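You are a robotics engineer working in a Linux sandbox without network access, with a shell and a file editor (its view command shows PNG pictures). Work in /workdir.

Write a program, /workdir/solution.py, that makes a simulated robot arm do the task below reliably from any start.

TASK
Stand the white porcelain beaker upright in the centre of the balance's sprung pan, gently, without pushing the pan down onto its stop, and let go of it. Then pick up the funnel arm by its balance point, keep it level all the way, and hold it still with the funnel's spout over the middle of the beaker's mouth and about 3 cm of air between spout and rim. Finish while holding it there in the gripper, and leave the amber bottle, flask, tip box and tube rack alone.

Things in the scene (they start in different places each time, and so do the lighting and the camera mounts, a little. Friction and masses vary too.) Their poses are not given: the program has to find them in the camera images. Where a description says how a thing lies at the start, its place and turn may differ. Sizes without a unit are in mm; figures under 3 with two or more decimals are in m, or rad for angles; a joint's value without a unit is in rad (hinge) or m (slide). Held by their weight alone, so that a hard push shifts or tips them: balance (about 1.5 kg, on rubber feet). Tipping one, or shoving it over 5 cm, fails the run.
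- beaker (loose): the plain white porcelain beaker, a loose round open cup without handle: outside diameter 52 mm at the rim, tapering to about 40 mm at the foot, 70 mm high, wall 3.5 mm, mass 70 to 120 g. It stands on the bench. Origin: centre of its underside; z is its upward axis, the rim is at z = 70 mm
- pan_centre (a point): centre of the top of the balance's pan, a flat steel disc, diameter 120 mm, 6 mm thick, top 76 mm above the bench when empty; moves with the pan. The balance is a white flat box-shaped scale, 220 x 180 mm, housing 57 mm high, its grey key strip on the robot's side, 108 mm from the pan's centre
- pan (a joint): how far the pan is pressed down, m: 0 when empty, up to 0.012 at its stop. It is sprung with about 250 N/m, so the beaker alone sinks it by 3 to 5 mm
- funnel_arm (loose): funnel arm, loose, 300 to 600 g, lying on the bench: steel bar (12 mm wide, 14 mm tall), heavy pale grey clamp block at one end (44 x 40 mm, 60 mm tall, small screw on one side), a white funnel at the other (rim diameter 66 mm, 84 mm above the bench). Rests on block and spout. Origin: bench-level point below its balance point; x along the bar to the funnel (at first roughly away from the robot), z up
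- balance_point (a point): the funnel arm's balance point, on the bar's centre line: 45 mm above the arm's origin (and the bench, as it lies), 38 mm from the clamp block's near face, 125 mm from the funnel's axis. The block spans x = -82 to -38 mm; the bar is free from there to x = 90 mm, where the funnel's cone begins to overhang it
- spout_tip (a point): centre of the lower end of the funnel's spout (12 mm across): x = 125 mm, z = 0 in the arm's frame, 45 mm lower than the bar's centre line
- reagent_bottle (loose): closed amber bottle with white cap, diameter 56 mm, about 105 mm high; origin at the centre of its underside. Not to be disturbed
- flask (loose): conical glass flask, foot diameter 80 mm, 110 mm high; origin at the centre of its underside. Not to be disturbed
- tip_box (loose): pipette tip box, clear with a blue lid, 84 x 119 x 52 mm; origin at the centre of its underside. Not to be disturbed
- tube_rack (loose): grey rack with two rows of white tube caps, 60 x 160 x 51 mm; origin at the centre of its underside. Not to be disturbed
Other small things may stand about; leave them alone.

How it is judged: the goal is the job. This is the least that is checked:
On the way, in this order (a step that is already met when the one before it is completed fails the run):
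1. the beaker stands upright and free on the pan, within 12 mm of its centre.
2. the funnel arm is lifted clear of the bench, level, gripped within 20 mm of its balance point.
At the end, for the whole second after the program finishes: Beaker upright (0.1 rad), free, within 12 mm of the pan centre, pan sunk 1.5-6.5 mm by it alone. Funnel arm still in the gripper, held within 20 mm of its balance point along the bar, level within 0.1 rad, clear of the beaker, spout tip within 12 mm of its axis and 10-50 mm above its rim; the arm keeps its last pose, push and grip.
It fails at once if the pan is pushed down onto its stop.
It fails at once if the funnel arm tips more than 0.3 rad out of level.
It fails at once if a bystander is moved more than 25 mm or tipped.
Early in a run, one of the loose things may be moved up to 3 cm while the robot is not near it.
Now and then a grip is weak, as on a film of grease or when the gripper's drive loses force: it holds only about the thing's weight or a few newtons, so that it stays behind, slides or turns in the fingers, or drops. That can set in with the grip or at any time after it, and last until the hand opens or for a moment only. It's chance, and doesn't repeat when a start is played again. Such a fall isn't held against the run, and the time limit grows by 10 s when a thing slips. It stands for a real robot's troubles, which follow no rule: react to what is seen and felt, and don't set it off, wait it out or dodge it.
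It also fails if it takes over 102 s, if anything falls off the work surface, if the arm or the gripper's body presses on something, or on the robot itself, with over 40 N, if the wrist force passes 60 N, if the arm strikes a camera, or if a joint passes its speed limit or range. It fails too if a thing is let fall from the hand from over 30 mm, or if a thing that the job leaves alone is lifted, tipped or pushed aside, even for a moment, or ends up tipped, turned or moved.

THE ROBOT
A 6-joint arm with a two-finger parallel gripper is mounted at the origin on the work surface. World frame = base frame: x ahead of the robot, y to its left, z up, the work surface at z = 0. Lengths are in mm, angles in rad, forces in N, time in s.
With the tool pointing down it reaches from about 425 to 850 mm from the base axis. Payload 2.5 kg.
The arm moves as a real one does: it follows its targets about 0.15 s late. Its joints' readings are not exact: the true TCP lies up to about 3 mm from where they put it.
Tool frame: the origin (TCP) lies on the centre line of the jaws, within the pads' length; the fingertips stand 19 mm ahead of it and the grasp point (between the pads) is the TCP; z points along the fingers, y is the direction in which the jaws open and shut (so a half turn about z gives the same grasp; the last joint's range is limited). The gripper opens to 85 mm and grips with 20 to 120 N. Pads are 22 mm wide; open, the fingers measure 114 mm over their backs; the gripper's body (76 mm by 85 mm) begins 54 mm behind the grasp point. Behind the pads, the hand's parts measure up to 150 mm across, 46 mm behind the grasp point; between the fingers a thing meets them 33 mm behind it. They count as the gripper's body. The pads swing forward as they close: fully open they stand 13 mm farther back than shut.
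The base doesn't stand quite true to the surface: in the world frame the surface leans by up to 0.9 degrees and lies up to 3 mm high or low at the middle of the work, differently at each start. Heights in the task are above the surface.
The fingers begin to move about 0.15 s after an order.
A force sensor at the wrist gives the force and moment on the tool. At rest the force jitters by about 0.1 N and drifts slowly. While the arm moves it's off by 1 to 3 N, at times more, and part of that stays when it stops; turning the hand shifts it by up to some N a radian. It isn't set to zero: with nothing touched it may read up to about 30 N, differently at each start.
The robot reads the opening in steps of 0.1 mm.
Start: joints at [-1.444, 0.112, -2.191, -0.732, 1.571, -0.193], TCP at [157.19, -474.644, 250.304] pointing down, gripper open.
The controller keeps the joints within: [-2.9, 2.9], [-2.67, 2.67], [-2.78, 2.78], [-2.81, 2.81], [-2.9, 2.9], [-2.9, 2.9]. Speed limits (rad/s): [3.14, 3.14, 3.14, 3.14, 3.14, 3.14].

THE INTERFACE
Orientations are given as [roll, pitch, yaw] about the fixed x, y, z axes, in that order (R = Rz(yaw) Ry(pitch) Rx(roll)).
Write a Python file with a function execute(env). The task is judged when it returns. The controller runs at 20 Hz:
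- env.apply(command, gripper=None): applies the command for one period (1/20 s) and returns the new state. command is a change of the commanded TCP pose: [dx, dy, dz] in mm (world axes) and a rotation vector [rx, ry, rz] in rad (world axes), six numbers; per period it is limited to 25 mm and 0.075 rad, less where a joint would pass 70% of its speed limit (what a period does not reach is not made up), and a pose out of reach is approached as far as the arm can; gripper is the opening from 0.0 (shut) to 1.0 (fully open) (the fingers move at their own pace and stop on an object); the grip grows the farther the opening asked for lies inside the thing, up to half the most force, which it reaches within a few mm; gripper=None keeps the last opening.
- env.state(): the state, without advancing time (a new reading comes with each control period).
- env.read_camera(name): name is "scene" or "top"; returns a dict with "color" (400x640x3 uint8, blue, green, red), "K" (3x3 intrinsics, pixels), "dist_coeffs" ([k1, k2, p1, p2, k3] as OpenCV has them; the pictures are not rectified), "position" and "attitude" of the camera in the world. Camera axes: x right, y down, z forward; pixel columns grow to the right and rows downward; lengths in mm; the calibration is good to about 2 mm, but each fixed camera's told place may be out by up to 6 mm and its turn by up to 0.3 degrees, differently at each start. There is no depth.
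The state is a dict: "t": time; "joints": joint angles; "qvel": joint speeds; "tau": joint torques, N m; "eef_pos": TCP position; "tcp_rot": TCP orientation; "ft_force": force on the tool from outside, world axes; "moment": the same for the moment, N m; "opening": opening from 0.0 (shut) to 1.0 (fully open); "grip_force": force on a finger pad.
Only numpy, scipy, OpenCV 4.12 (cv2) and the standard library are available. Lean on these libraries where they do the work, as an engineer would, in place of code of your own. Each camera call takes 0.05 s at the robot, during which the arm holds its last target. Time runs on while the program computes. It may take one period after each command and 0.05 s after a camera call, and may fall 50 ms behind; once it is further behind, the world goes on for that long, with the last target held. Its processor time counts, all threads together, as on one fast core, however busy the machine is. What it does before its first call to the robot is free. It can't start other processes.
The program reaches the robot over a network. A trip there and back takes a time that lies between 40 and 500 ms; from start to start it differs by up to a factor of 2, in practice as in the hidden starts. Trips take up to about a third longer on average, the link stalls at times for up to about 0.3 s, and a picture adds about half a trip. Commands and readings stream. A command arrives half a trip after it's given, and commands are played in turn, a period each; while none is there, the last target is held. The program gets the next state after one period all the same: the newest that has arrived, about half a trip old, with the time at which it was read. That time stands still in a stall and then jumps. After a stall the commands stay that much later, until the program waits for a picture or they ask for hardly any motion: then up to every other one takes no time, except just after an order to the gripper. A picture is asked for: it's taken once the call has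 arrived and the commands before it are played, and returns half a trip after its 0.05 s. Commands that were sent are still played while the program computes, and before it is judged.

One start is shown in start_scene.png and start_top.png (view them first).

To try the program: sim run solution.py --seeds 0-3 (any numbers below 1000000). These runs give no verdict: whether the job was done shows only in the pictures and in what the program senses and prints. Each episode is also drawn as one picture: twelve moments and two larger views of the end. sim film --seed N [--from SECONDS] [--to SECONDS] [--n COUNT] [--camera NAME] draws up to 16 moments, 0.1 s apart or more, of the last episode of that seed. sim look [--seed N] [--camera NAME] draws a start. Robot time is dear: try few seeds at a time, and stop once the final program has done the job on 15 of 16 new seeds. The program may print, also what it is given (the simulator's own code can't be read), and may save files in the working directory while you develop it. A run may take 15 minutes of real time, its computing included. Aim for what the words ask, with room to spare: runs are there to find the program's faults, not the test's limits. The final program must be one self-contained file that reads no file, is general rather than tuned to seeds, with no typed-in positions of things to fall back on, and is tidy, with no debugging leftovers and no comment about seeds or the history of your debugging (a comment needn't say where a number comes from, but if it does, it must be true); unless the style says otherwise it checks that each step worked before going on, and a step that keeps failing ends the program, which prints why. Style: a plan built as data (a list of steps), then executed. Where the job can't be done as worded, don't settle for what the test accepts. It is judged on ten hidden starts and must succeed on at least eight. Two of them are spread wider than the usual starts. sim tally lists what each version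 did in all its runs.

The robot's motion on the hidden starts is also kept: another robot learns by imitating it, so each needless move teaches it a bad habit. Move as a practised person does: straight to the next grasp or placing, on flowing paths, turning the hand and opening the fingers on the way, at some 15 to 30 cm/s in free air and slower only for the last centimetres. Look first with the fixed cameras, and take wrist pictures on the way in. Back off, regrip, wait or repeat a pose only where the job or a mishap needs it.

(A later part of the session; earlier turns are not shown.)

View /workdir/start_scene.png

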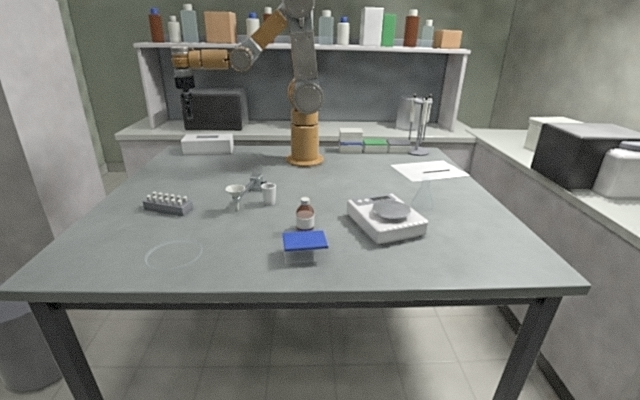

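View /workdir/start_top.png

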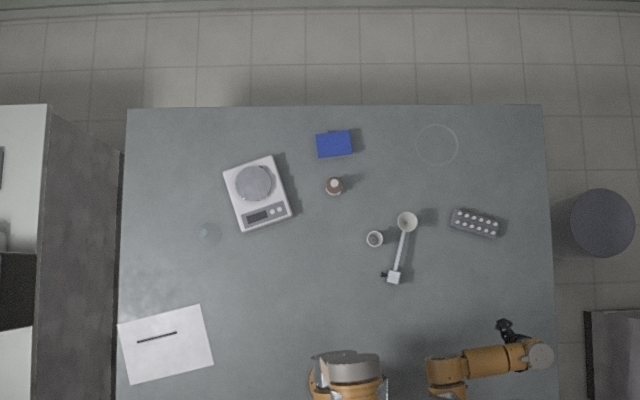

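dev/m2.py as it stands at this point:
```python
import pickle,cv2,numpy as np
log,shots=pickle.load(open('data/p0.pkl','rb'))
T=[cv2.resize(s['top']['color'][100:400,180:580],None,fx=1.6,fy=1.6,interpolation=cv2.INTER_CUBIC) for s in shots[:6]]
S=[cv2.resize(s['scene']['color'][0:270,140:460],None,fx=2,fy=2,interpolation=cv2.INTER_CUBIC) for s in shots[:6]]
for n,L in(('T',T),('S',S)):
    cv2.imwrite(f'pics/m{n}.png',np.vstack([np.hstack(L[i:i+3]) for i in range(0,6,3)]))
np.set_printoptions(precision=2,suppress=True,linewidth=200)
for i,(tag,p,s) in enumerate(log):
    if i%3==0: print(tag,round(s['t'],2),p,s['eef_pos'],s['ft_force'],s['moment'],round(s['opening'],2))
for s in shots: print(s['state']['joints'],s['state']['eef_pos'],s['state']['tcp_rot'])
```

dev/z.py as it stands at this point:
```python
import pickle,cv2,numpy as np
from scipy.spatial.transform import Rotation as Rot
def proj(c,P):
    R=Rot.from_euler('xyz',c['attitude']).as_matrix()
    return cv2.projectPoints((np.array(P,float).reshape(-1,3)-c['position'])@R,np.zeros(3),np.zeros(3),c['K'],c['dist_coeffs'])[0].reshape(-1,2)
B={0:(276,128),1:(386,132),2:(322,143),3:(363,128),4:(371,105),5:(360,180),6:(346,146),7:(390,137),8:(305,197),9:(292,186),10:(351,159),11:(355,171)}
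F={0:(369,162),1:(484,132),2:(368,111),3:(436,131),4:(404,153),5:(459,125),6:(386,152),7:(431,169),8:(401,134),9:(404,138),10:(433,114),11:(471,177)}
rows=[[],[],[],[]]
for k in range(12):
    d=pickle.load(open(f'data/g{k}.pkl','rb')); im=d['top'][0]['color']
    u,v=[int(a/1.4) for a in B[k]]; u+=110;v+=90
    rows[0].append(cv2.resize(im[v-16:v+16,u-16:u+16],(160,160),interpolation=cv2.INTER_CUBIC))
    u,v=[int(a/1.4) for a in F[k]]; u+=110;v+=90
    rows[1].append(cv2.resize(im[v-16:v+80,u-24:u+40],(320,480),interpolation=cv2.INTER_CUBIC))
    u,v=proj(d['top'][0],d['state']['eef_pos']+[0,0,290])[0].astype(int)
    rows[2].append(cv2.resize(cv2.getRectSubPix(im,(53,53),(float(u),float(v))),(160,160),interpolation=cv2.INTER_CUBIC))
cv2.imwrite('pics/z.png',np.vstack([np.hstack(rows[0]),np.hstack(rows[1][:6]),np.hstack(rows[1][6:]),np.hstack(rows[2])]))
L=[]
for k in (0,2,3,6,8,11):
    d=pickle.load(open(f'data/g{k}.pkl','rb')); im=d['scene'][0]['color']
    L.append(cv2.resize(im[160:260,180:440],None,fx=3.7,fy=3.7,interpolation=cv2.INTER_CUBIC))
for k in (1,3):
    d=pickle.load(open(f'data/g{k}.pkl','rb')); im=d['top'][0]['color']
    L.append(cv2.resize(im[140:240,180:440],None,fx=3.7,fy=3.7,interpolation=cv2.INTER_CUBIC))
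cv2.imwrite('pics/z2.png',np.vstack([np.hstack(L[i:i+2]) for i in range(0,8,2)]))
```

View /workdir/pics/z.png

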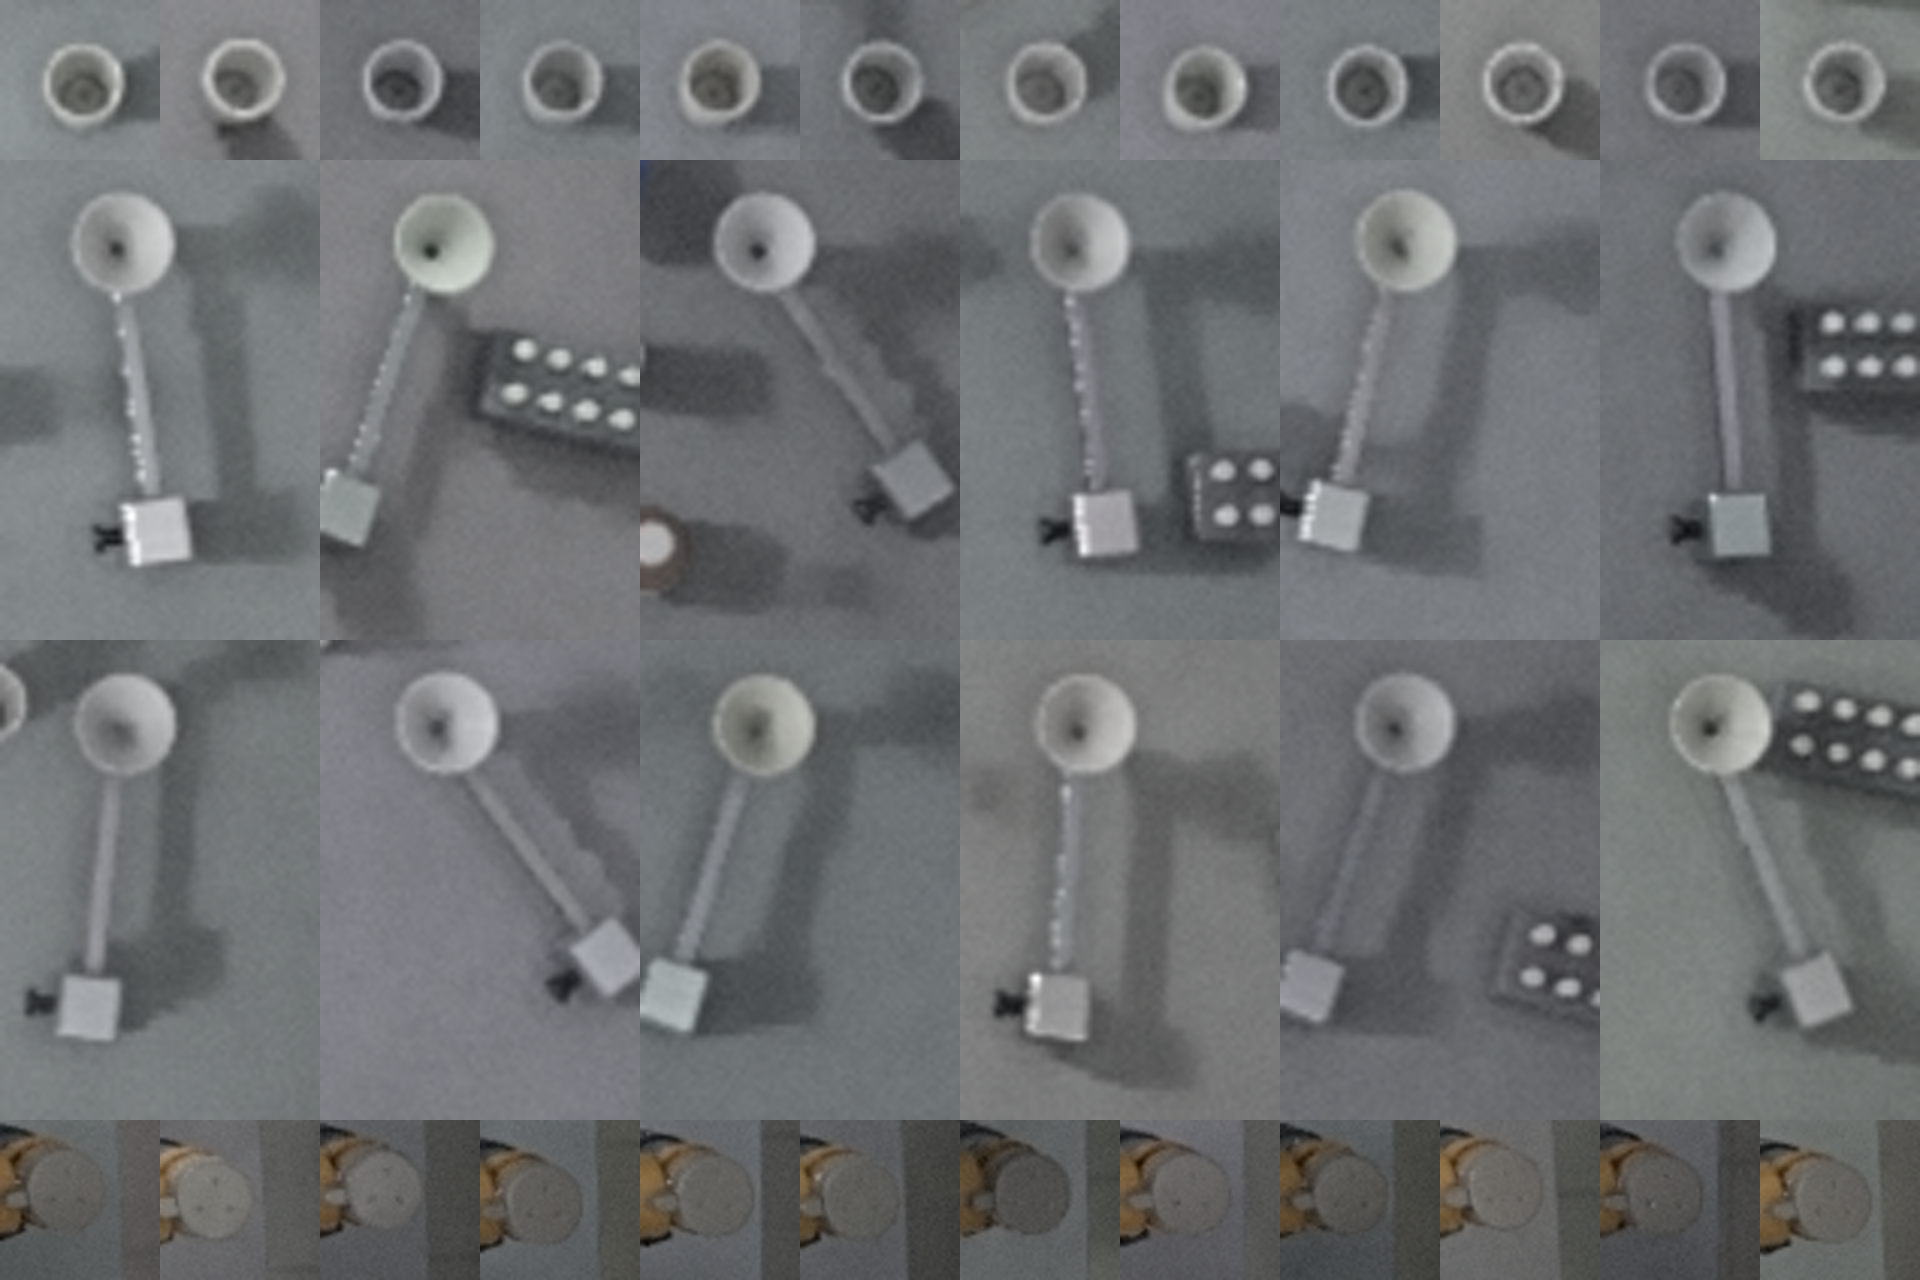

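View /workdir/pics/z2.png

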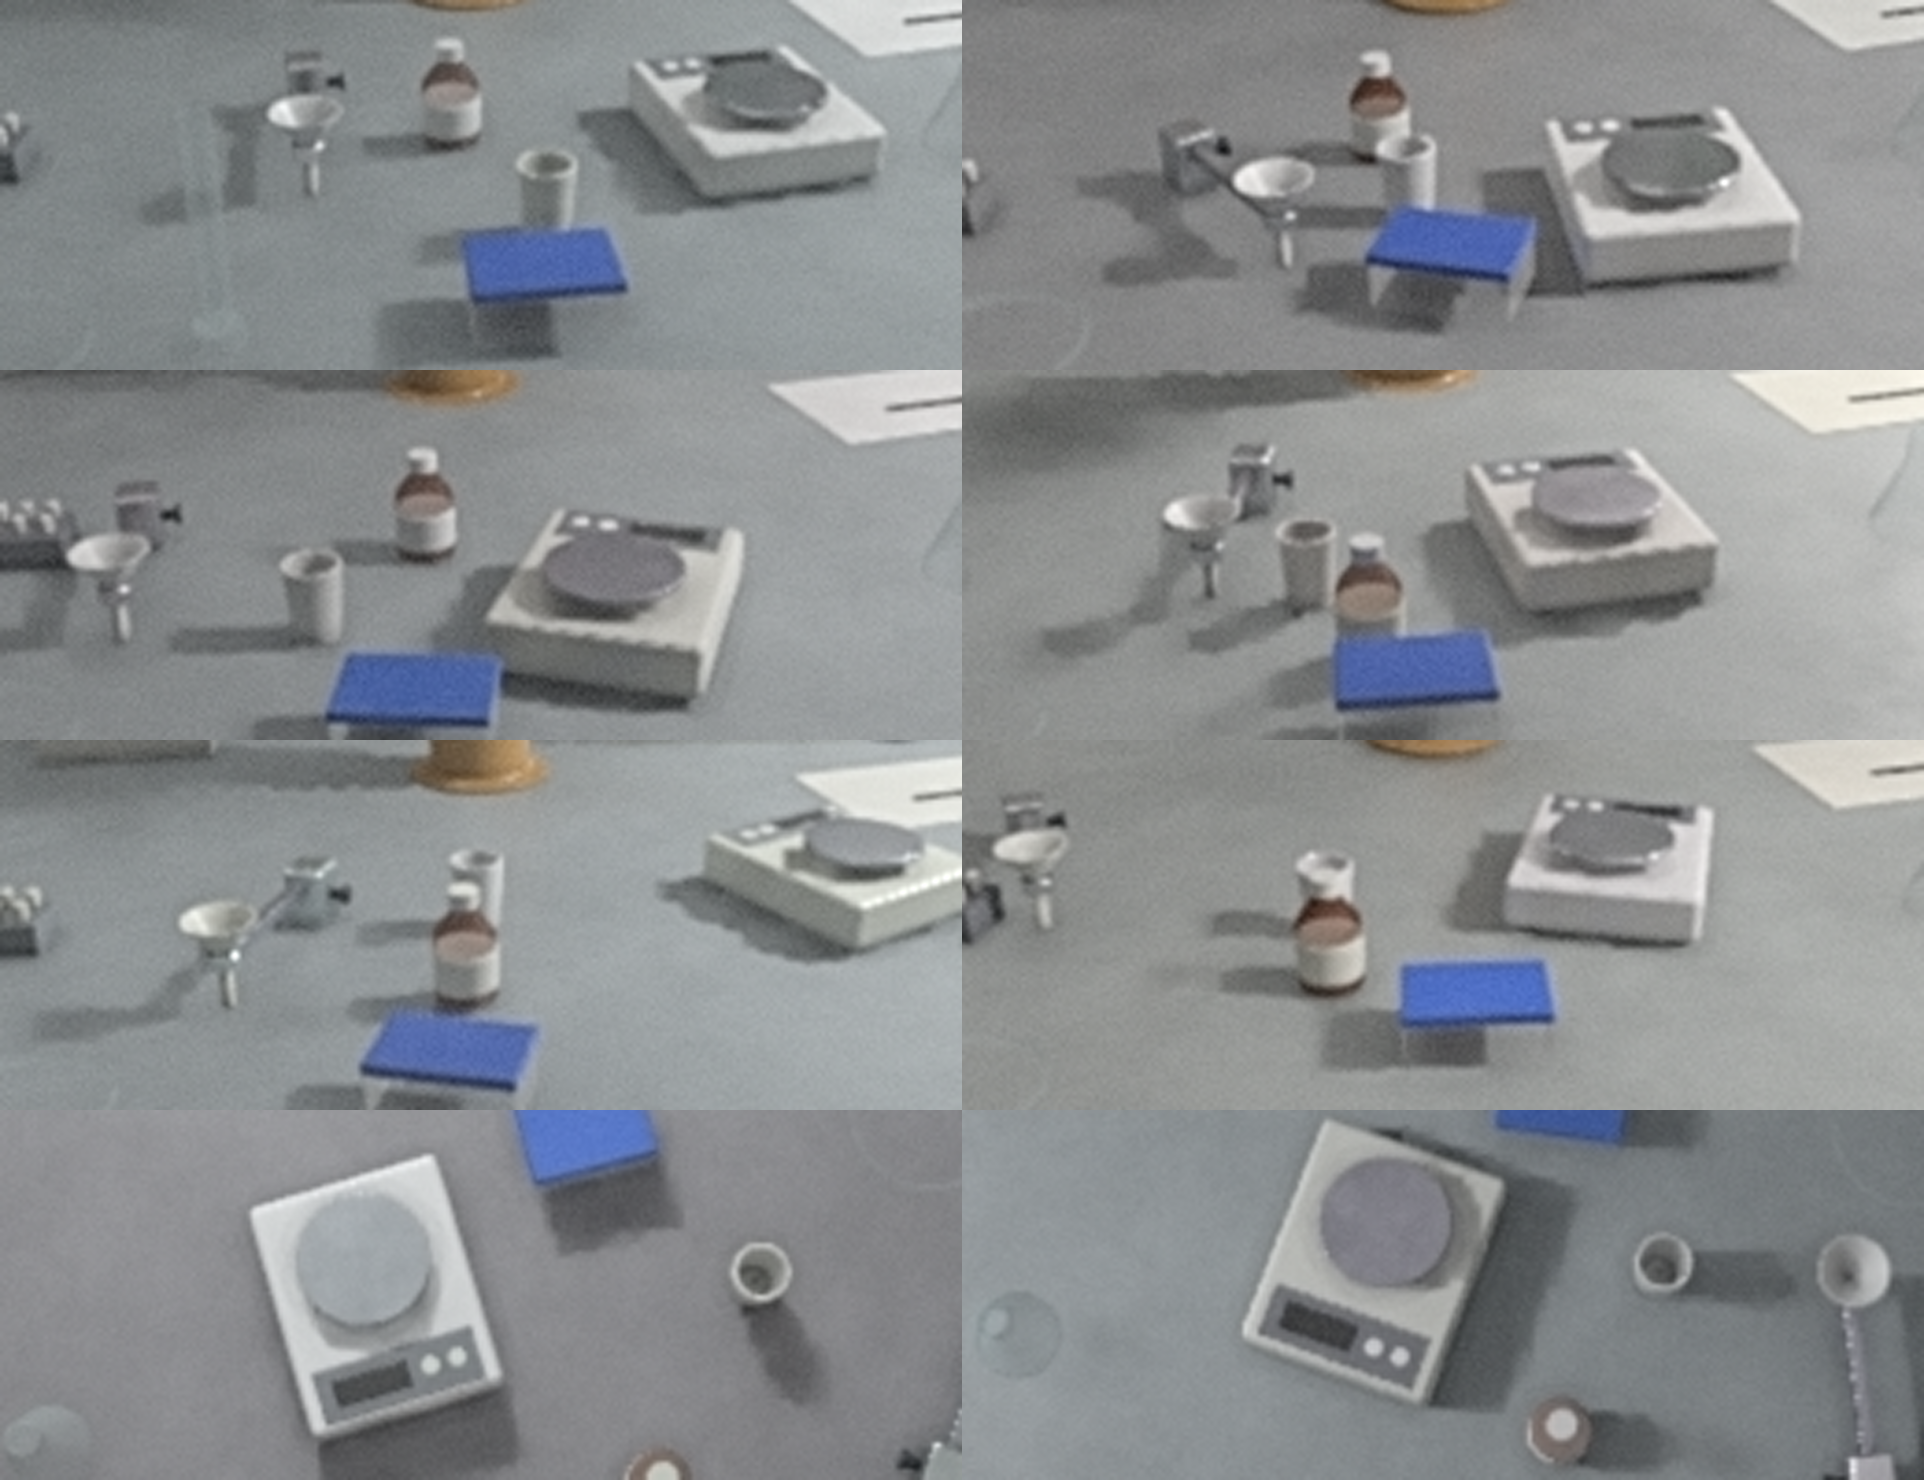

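```bash
cd /workdir; cat > dev/z3.py <<'E'
import pickle,cv2,numpy as np
from scipy.spatial.transform import Rotation as Rot
def proj(c,P):
    R=Rot.from_euler('xyz',c['attitude']).as_matrix()
    return cv2.projectPoints((np.array(P,float).reshape(-1,3)-c['position'])@R,np.zeros(3),np.zeros(3),c['K'],c['dist_coeffs'])[0].reshape(-1,2)
log,shots=pickle.load(open('data/p0.pkl','rb'))
L=[]
for k in (4,5,3,6):
    s=shots[k]; R=Rot.from_euler('xyz',s['state']['tcp_rot']).as_matrix()
    a,z=np.meshgrid(np.arange(-90,90,1/2.6),np.arange(-330,40,1/2.6))
    P=np.stack([0*a,a,z] if k!=3 else [a,0*a,z],-1).reshape(-1,3)@R.T+s['state']['eef_pos']
    m=proj(s['scene'],P).reshape(*a.shape,2).astype('f4')
    im=cv2.remap(s['scene']['color'],m,None,cv2.INTER_CUBIC)
    im=(255*(im/255.)**.6).astype('u1')
    for v in range(-320,40,20):
        y=int((v+330)*2.6); im[y,::6]=(0,255,255); cv2.putText(im,str(v),(0,y),0,.4,(0,0,255))
    for v in range(-80,90,20):
        x=int((v+90)*2.6); im[::6,x]=(0,255,255); cv2.putText(im,str(v),(x,950),0,.4,(0,0,255))
    L.append(im)
cv2.imwrite('pics/z.png',np.hstack(L))
E
python3 dev/z3.py
```

View /workdir/pics/z.png

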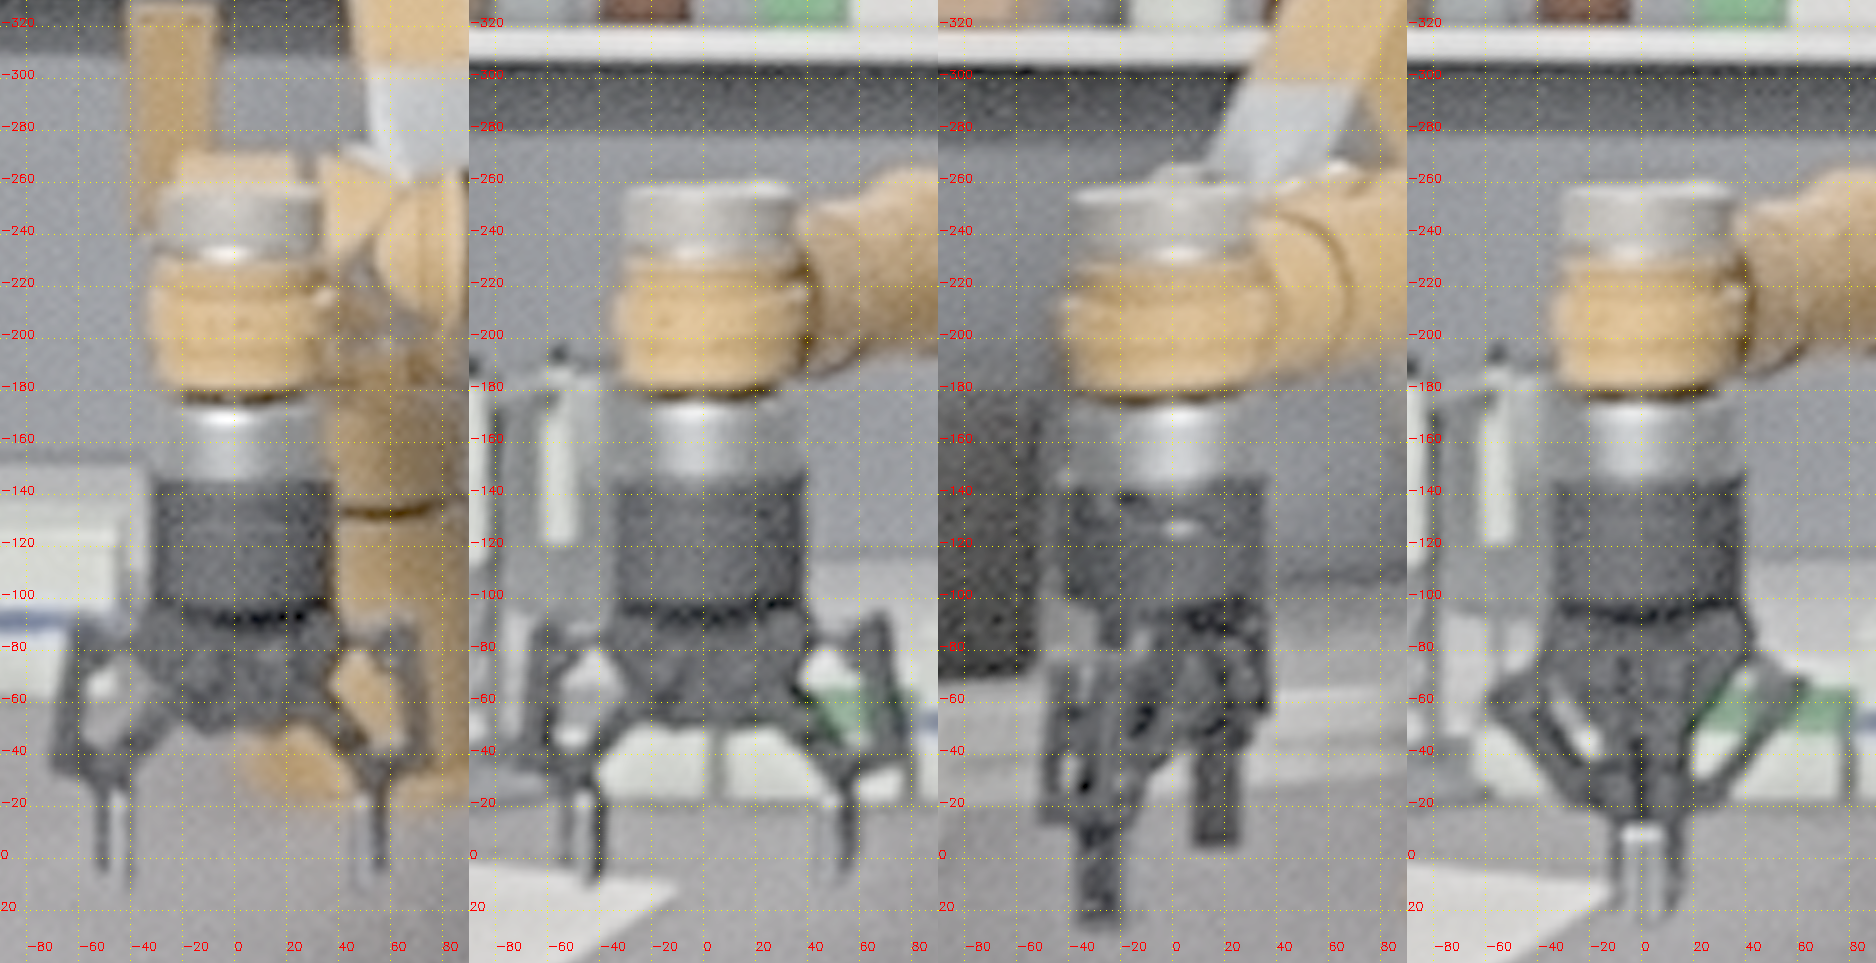

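```bash
cd /workdir; cat > dev/z4.py <<'E'
import pickle,cv2,numpy as np
from scipy.spatial.transform import Rotation as Rot
def proj(c,P):
    R=Rot.from_euler('xyz',c['attitude']).as_matrix()
    return cv2.projectPoints((np.array(P,float).reshape(-1,3)-c['position'])@R,np.zeros(3),np.zeros(3),c['K'],c['dist_coeffs'])[0].reshape(-1,2)
L=[]
for k,z in ((4,57),(4,76),(9,57)):
    c=pickle.load(open(f'data/g{k}.pkl','rb'))['top'][0]
    x,y=np.meshgrid(np.arange(800,440,-.4),np.arange(380,80,-.4) if k==4 else np.arange(450,150,-.4),indexing='ij')
    m=proj(c,np.stack([x,y,0*x+z],-1)).reshape(*x.shape,2).astype('f4')
    im=cv2.remap(c['color'],m,None,cv2.INTER_CUBIC); im[::50,::5]=(0,255,255); im[::5,::50]=(0,255,255); L.append(im)
cv2.imwrite('pics/z.png',np.hstack(L))
E
python3 dev/z4.py; for s in $(seq 100 123); do sim look --seed $s --camera top >/dev/null; done; ls pics; python3 - <<'E'
import cv2,numpy as np,glob
L=[cv2.imread(f) for f in sorted(glob.glob('/workdir/pics/look_1??*.png'))]; print(L[0].shape)
L=[i[95:320,140:540] for i in L]
cv2.imwrite('/workdir/pics/mT.png',cv2.resize(np.vstack([np.hstack(L[i:i+4]) for i in range(0,24,4)]),None,fx=1.2,fy=1.2))
E
```

View /workdir/pics/z.png

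View /workdir/pics/mT.png

```text
film_13_1.png
look_1.png
look_10.png
look_11.png
look_12.png
look_13.png
look_14.png
look_15.png
look_16.png
look_17.png
look_18.png
look_19.png
look_2.png
look_20.png
look_21.png
look_22.png
look_23.png
look_24.png
look_25.png
look_3.png
look_4.png
look_5.png
look_6.png
look_7.png
look_8.png
look_9.png
mS.png
mT.png
z.png
z2.png
Traceback (most recent call last):
  File "<stdin>", line 2, in <module>
IndexError: list index out of range
```

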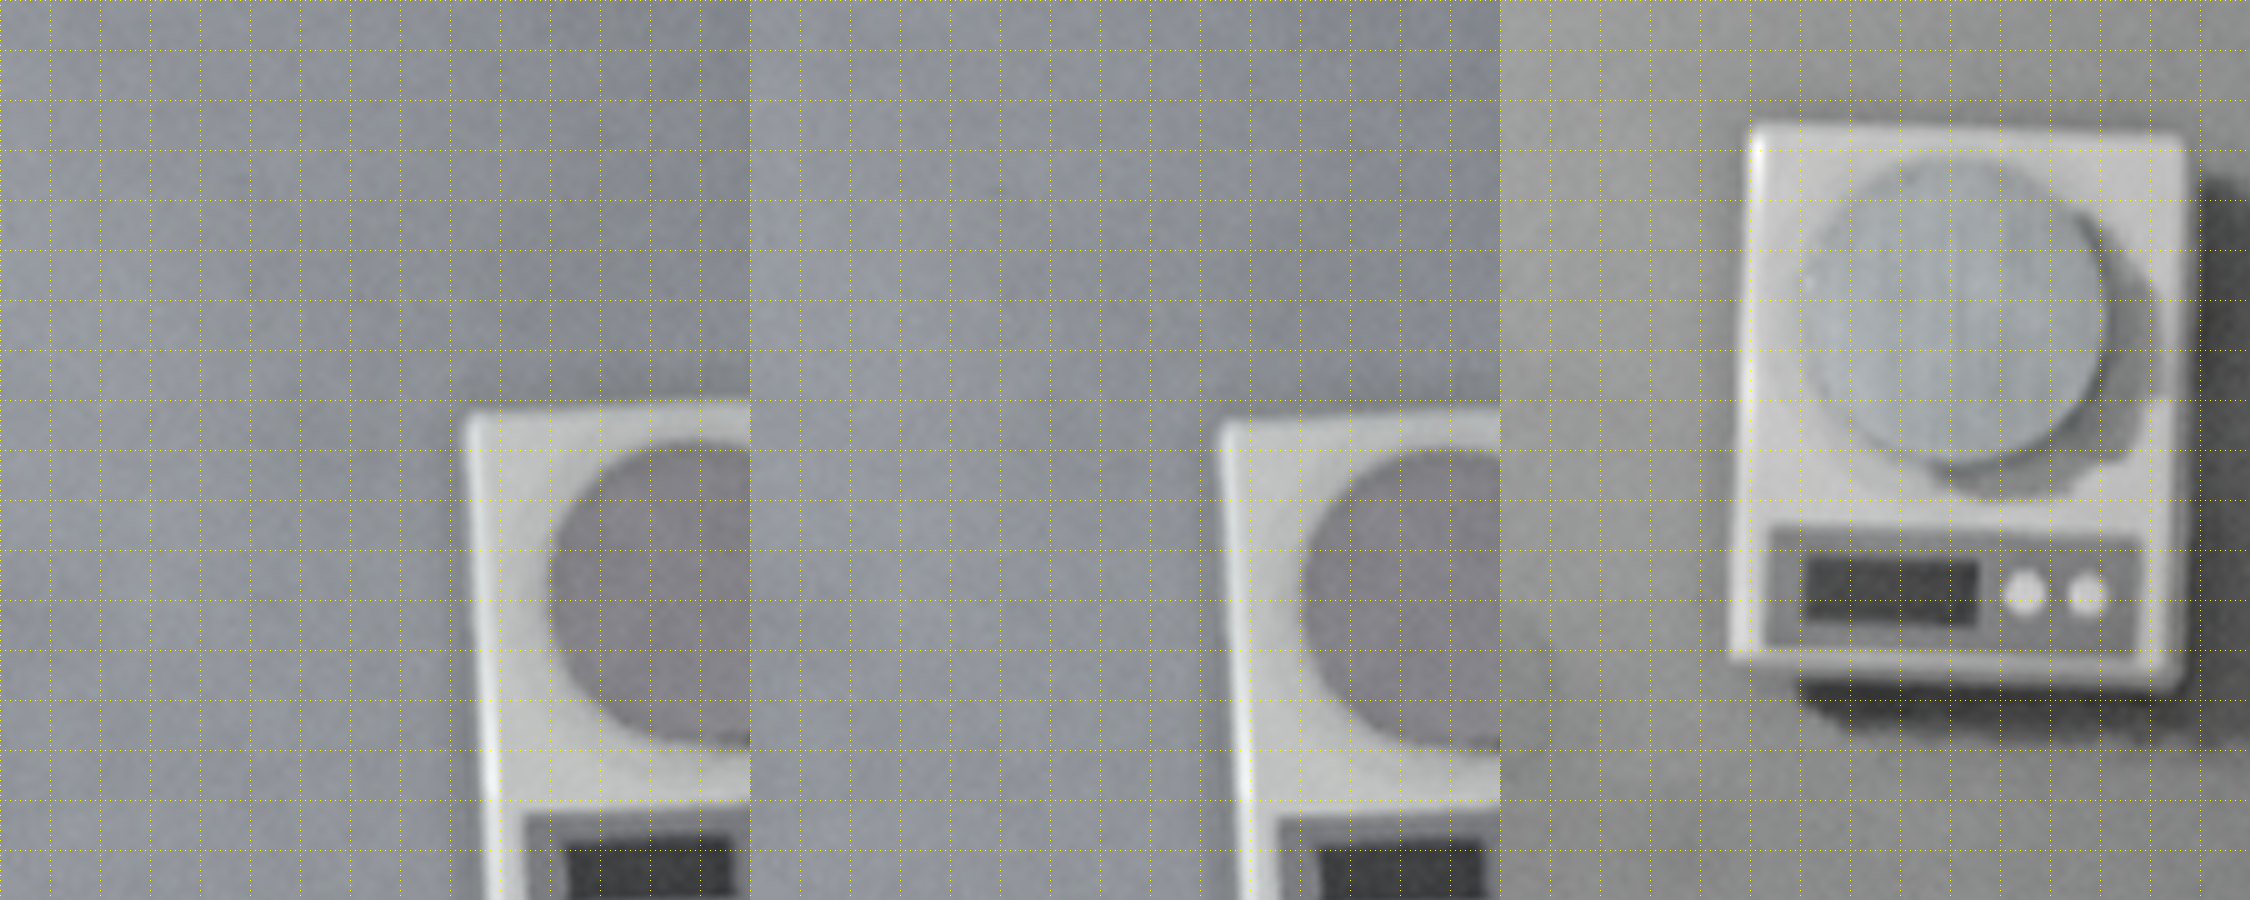

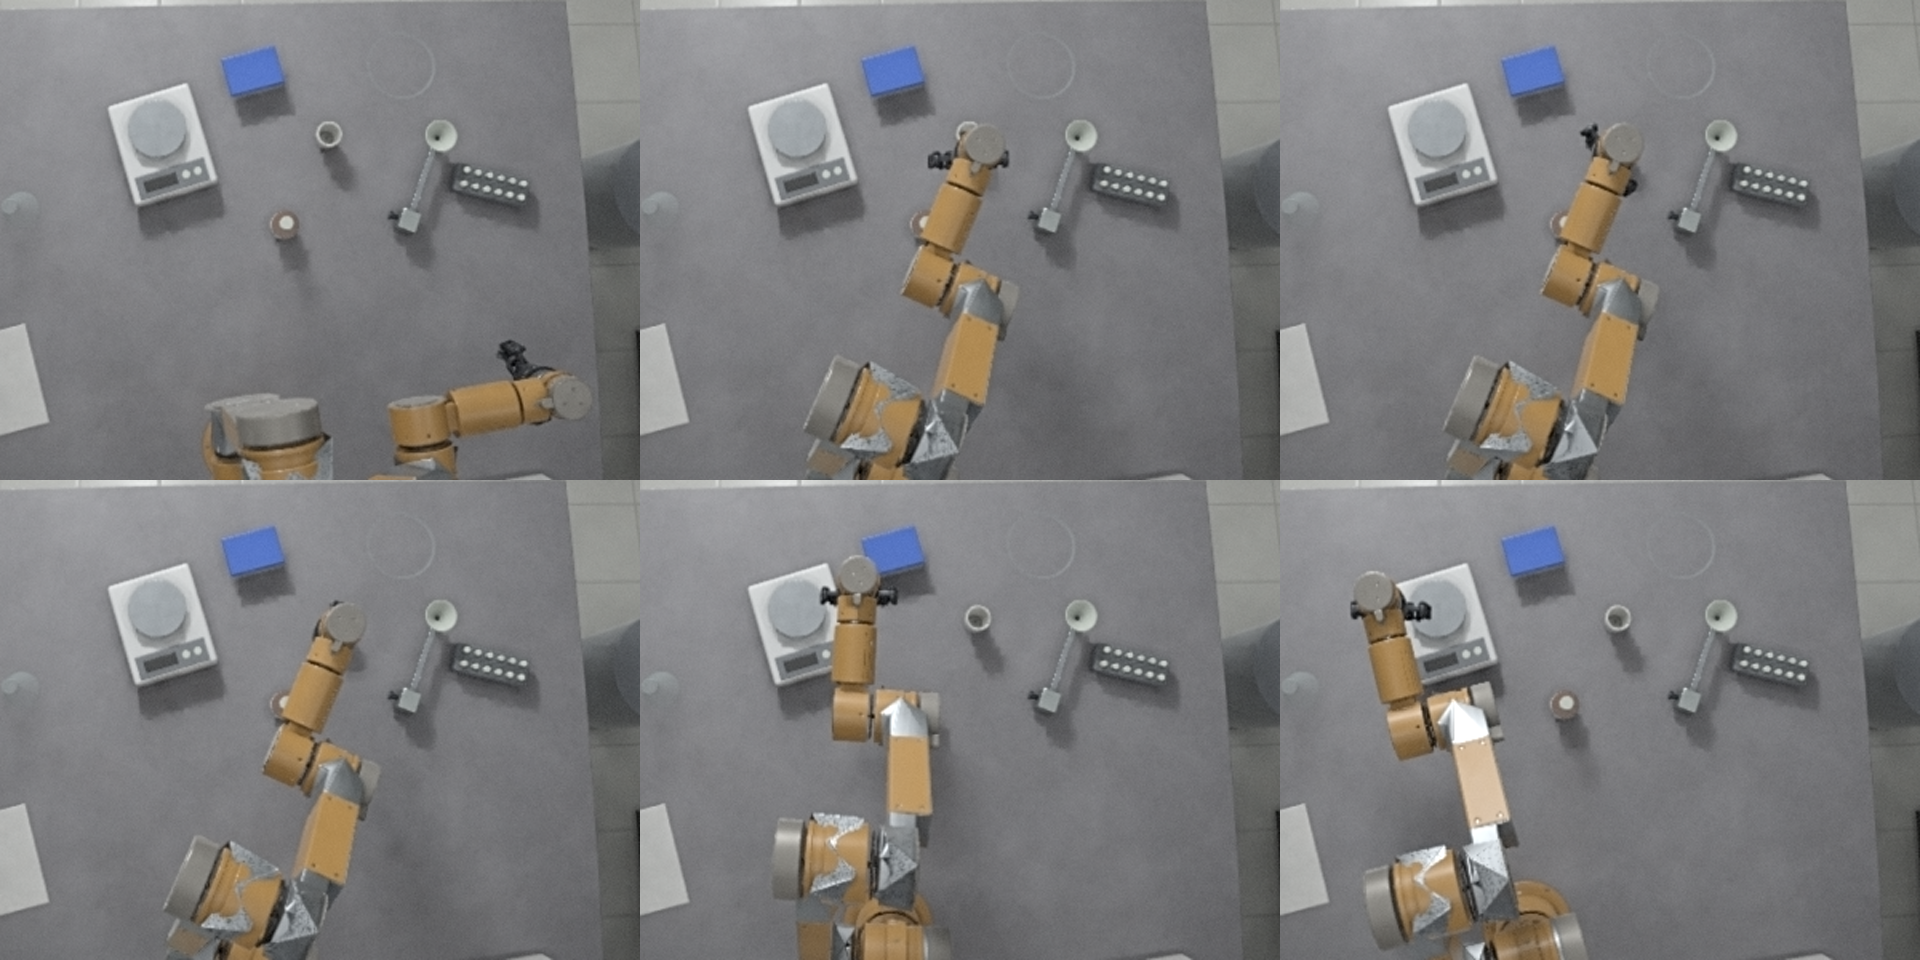

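```bash
cd /workdir; python3 - <<'E'
import cv2,numpy as np,glob
L=[cv2.imread(f'/workdir/pics/look_{i}.png') for i in range(2,26)]; print(L[0].shape)
L=[cv2.resize(i,(640,400))[95:320,140:540] for i in L]
cv2.imwrite('/workdir/pics/mT.png',cv2.resize(np.vstack([np.hstack(L[i:i+4]) for i in range(0,24,4)]),None,fx=1.2,fy=1.2))
E
```

View /workdir/pics/mT.png

```text
(400, 640, 3)
```

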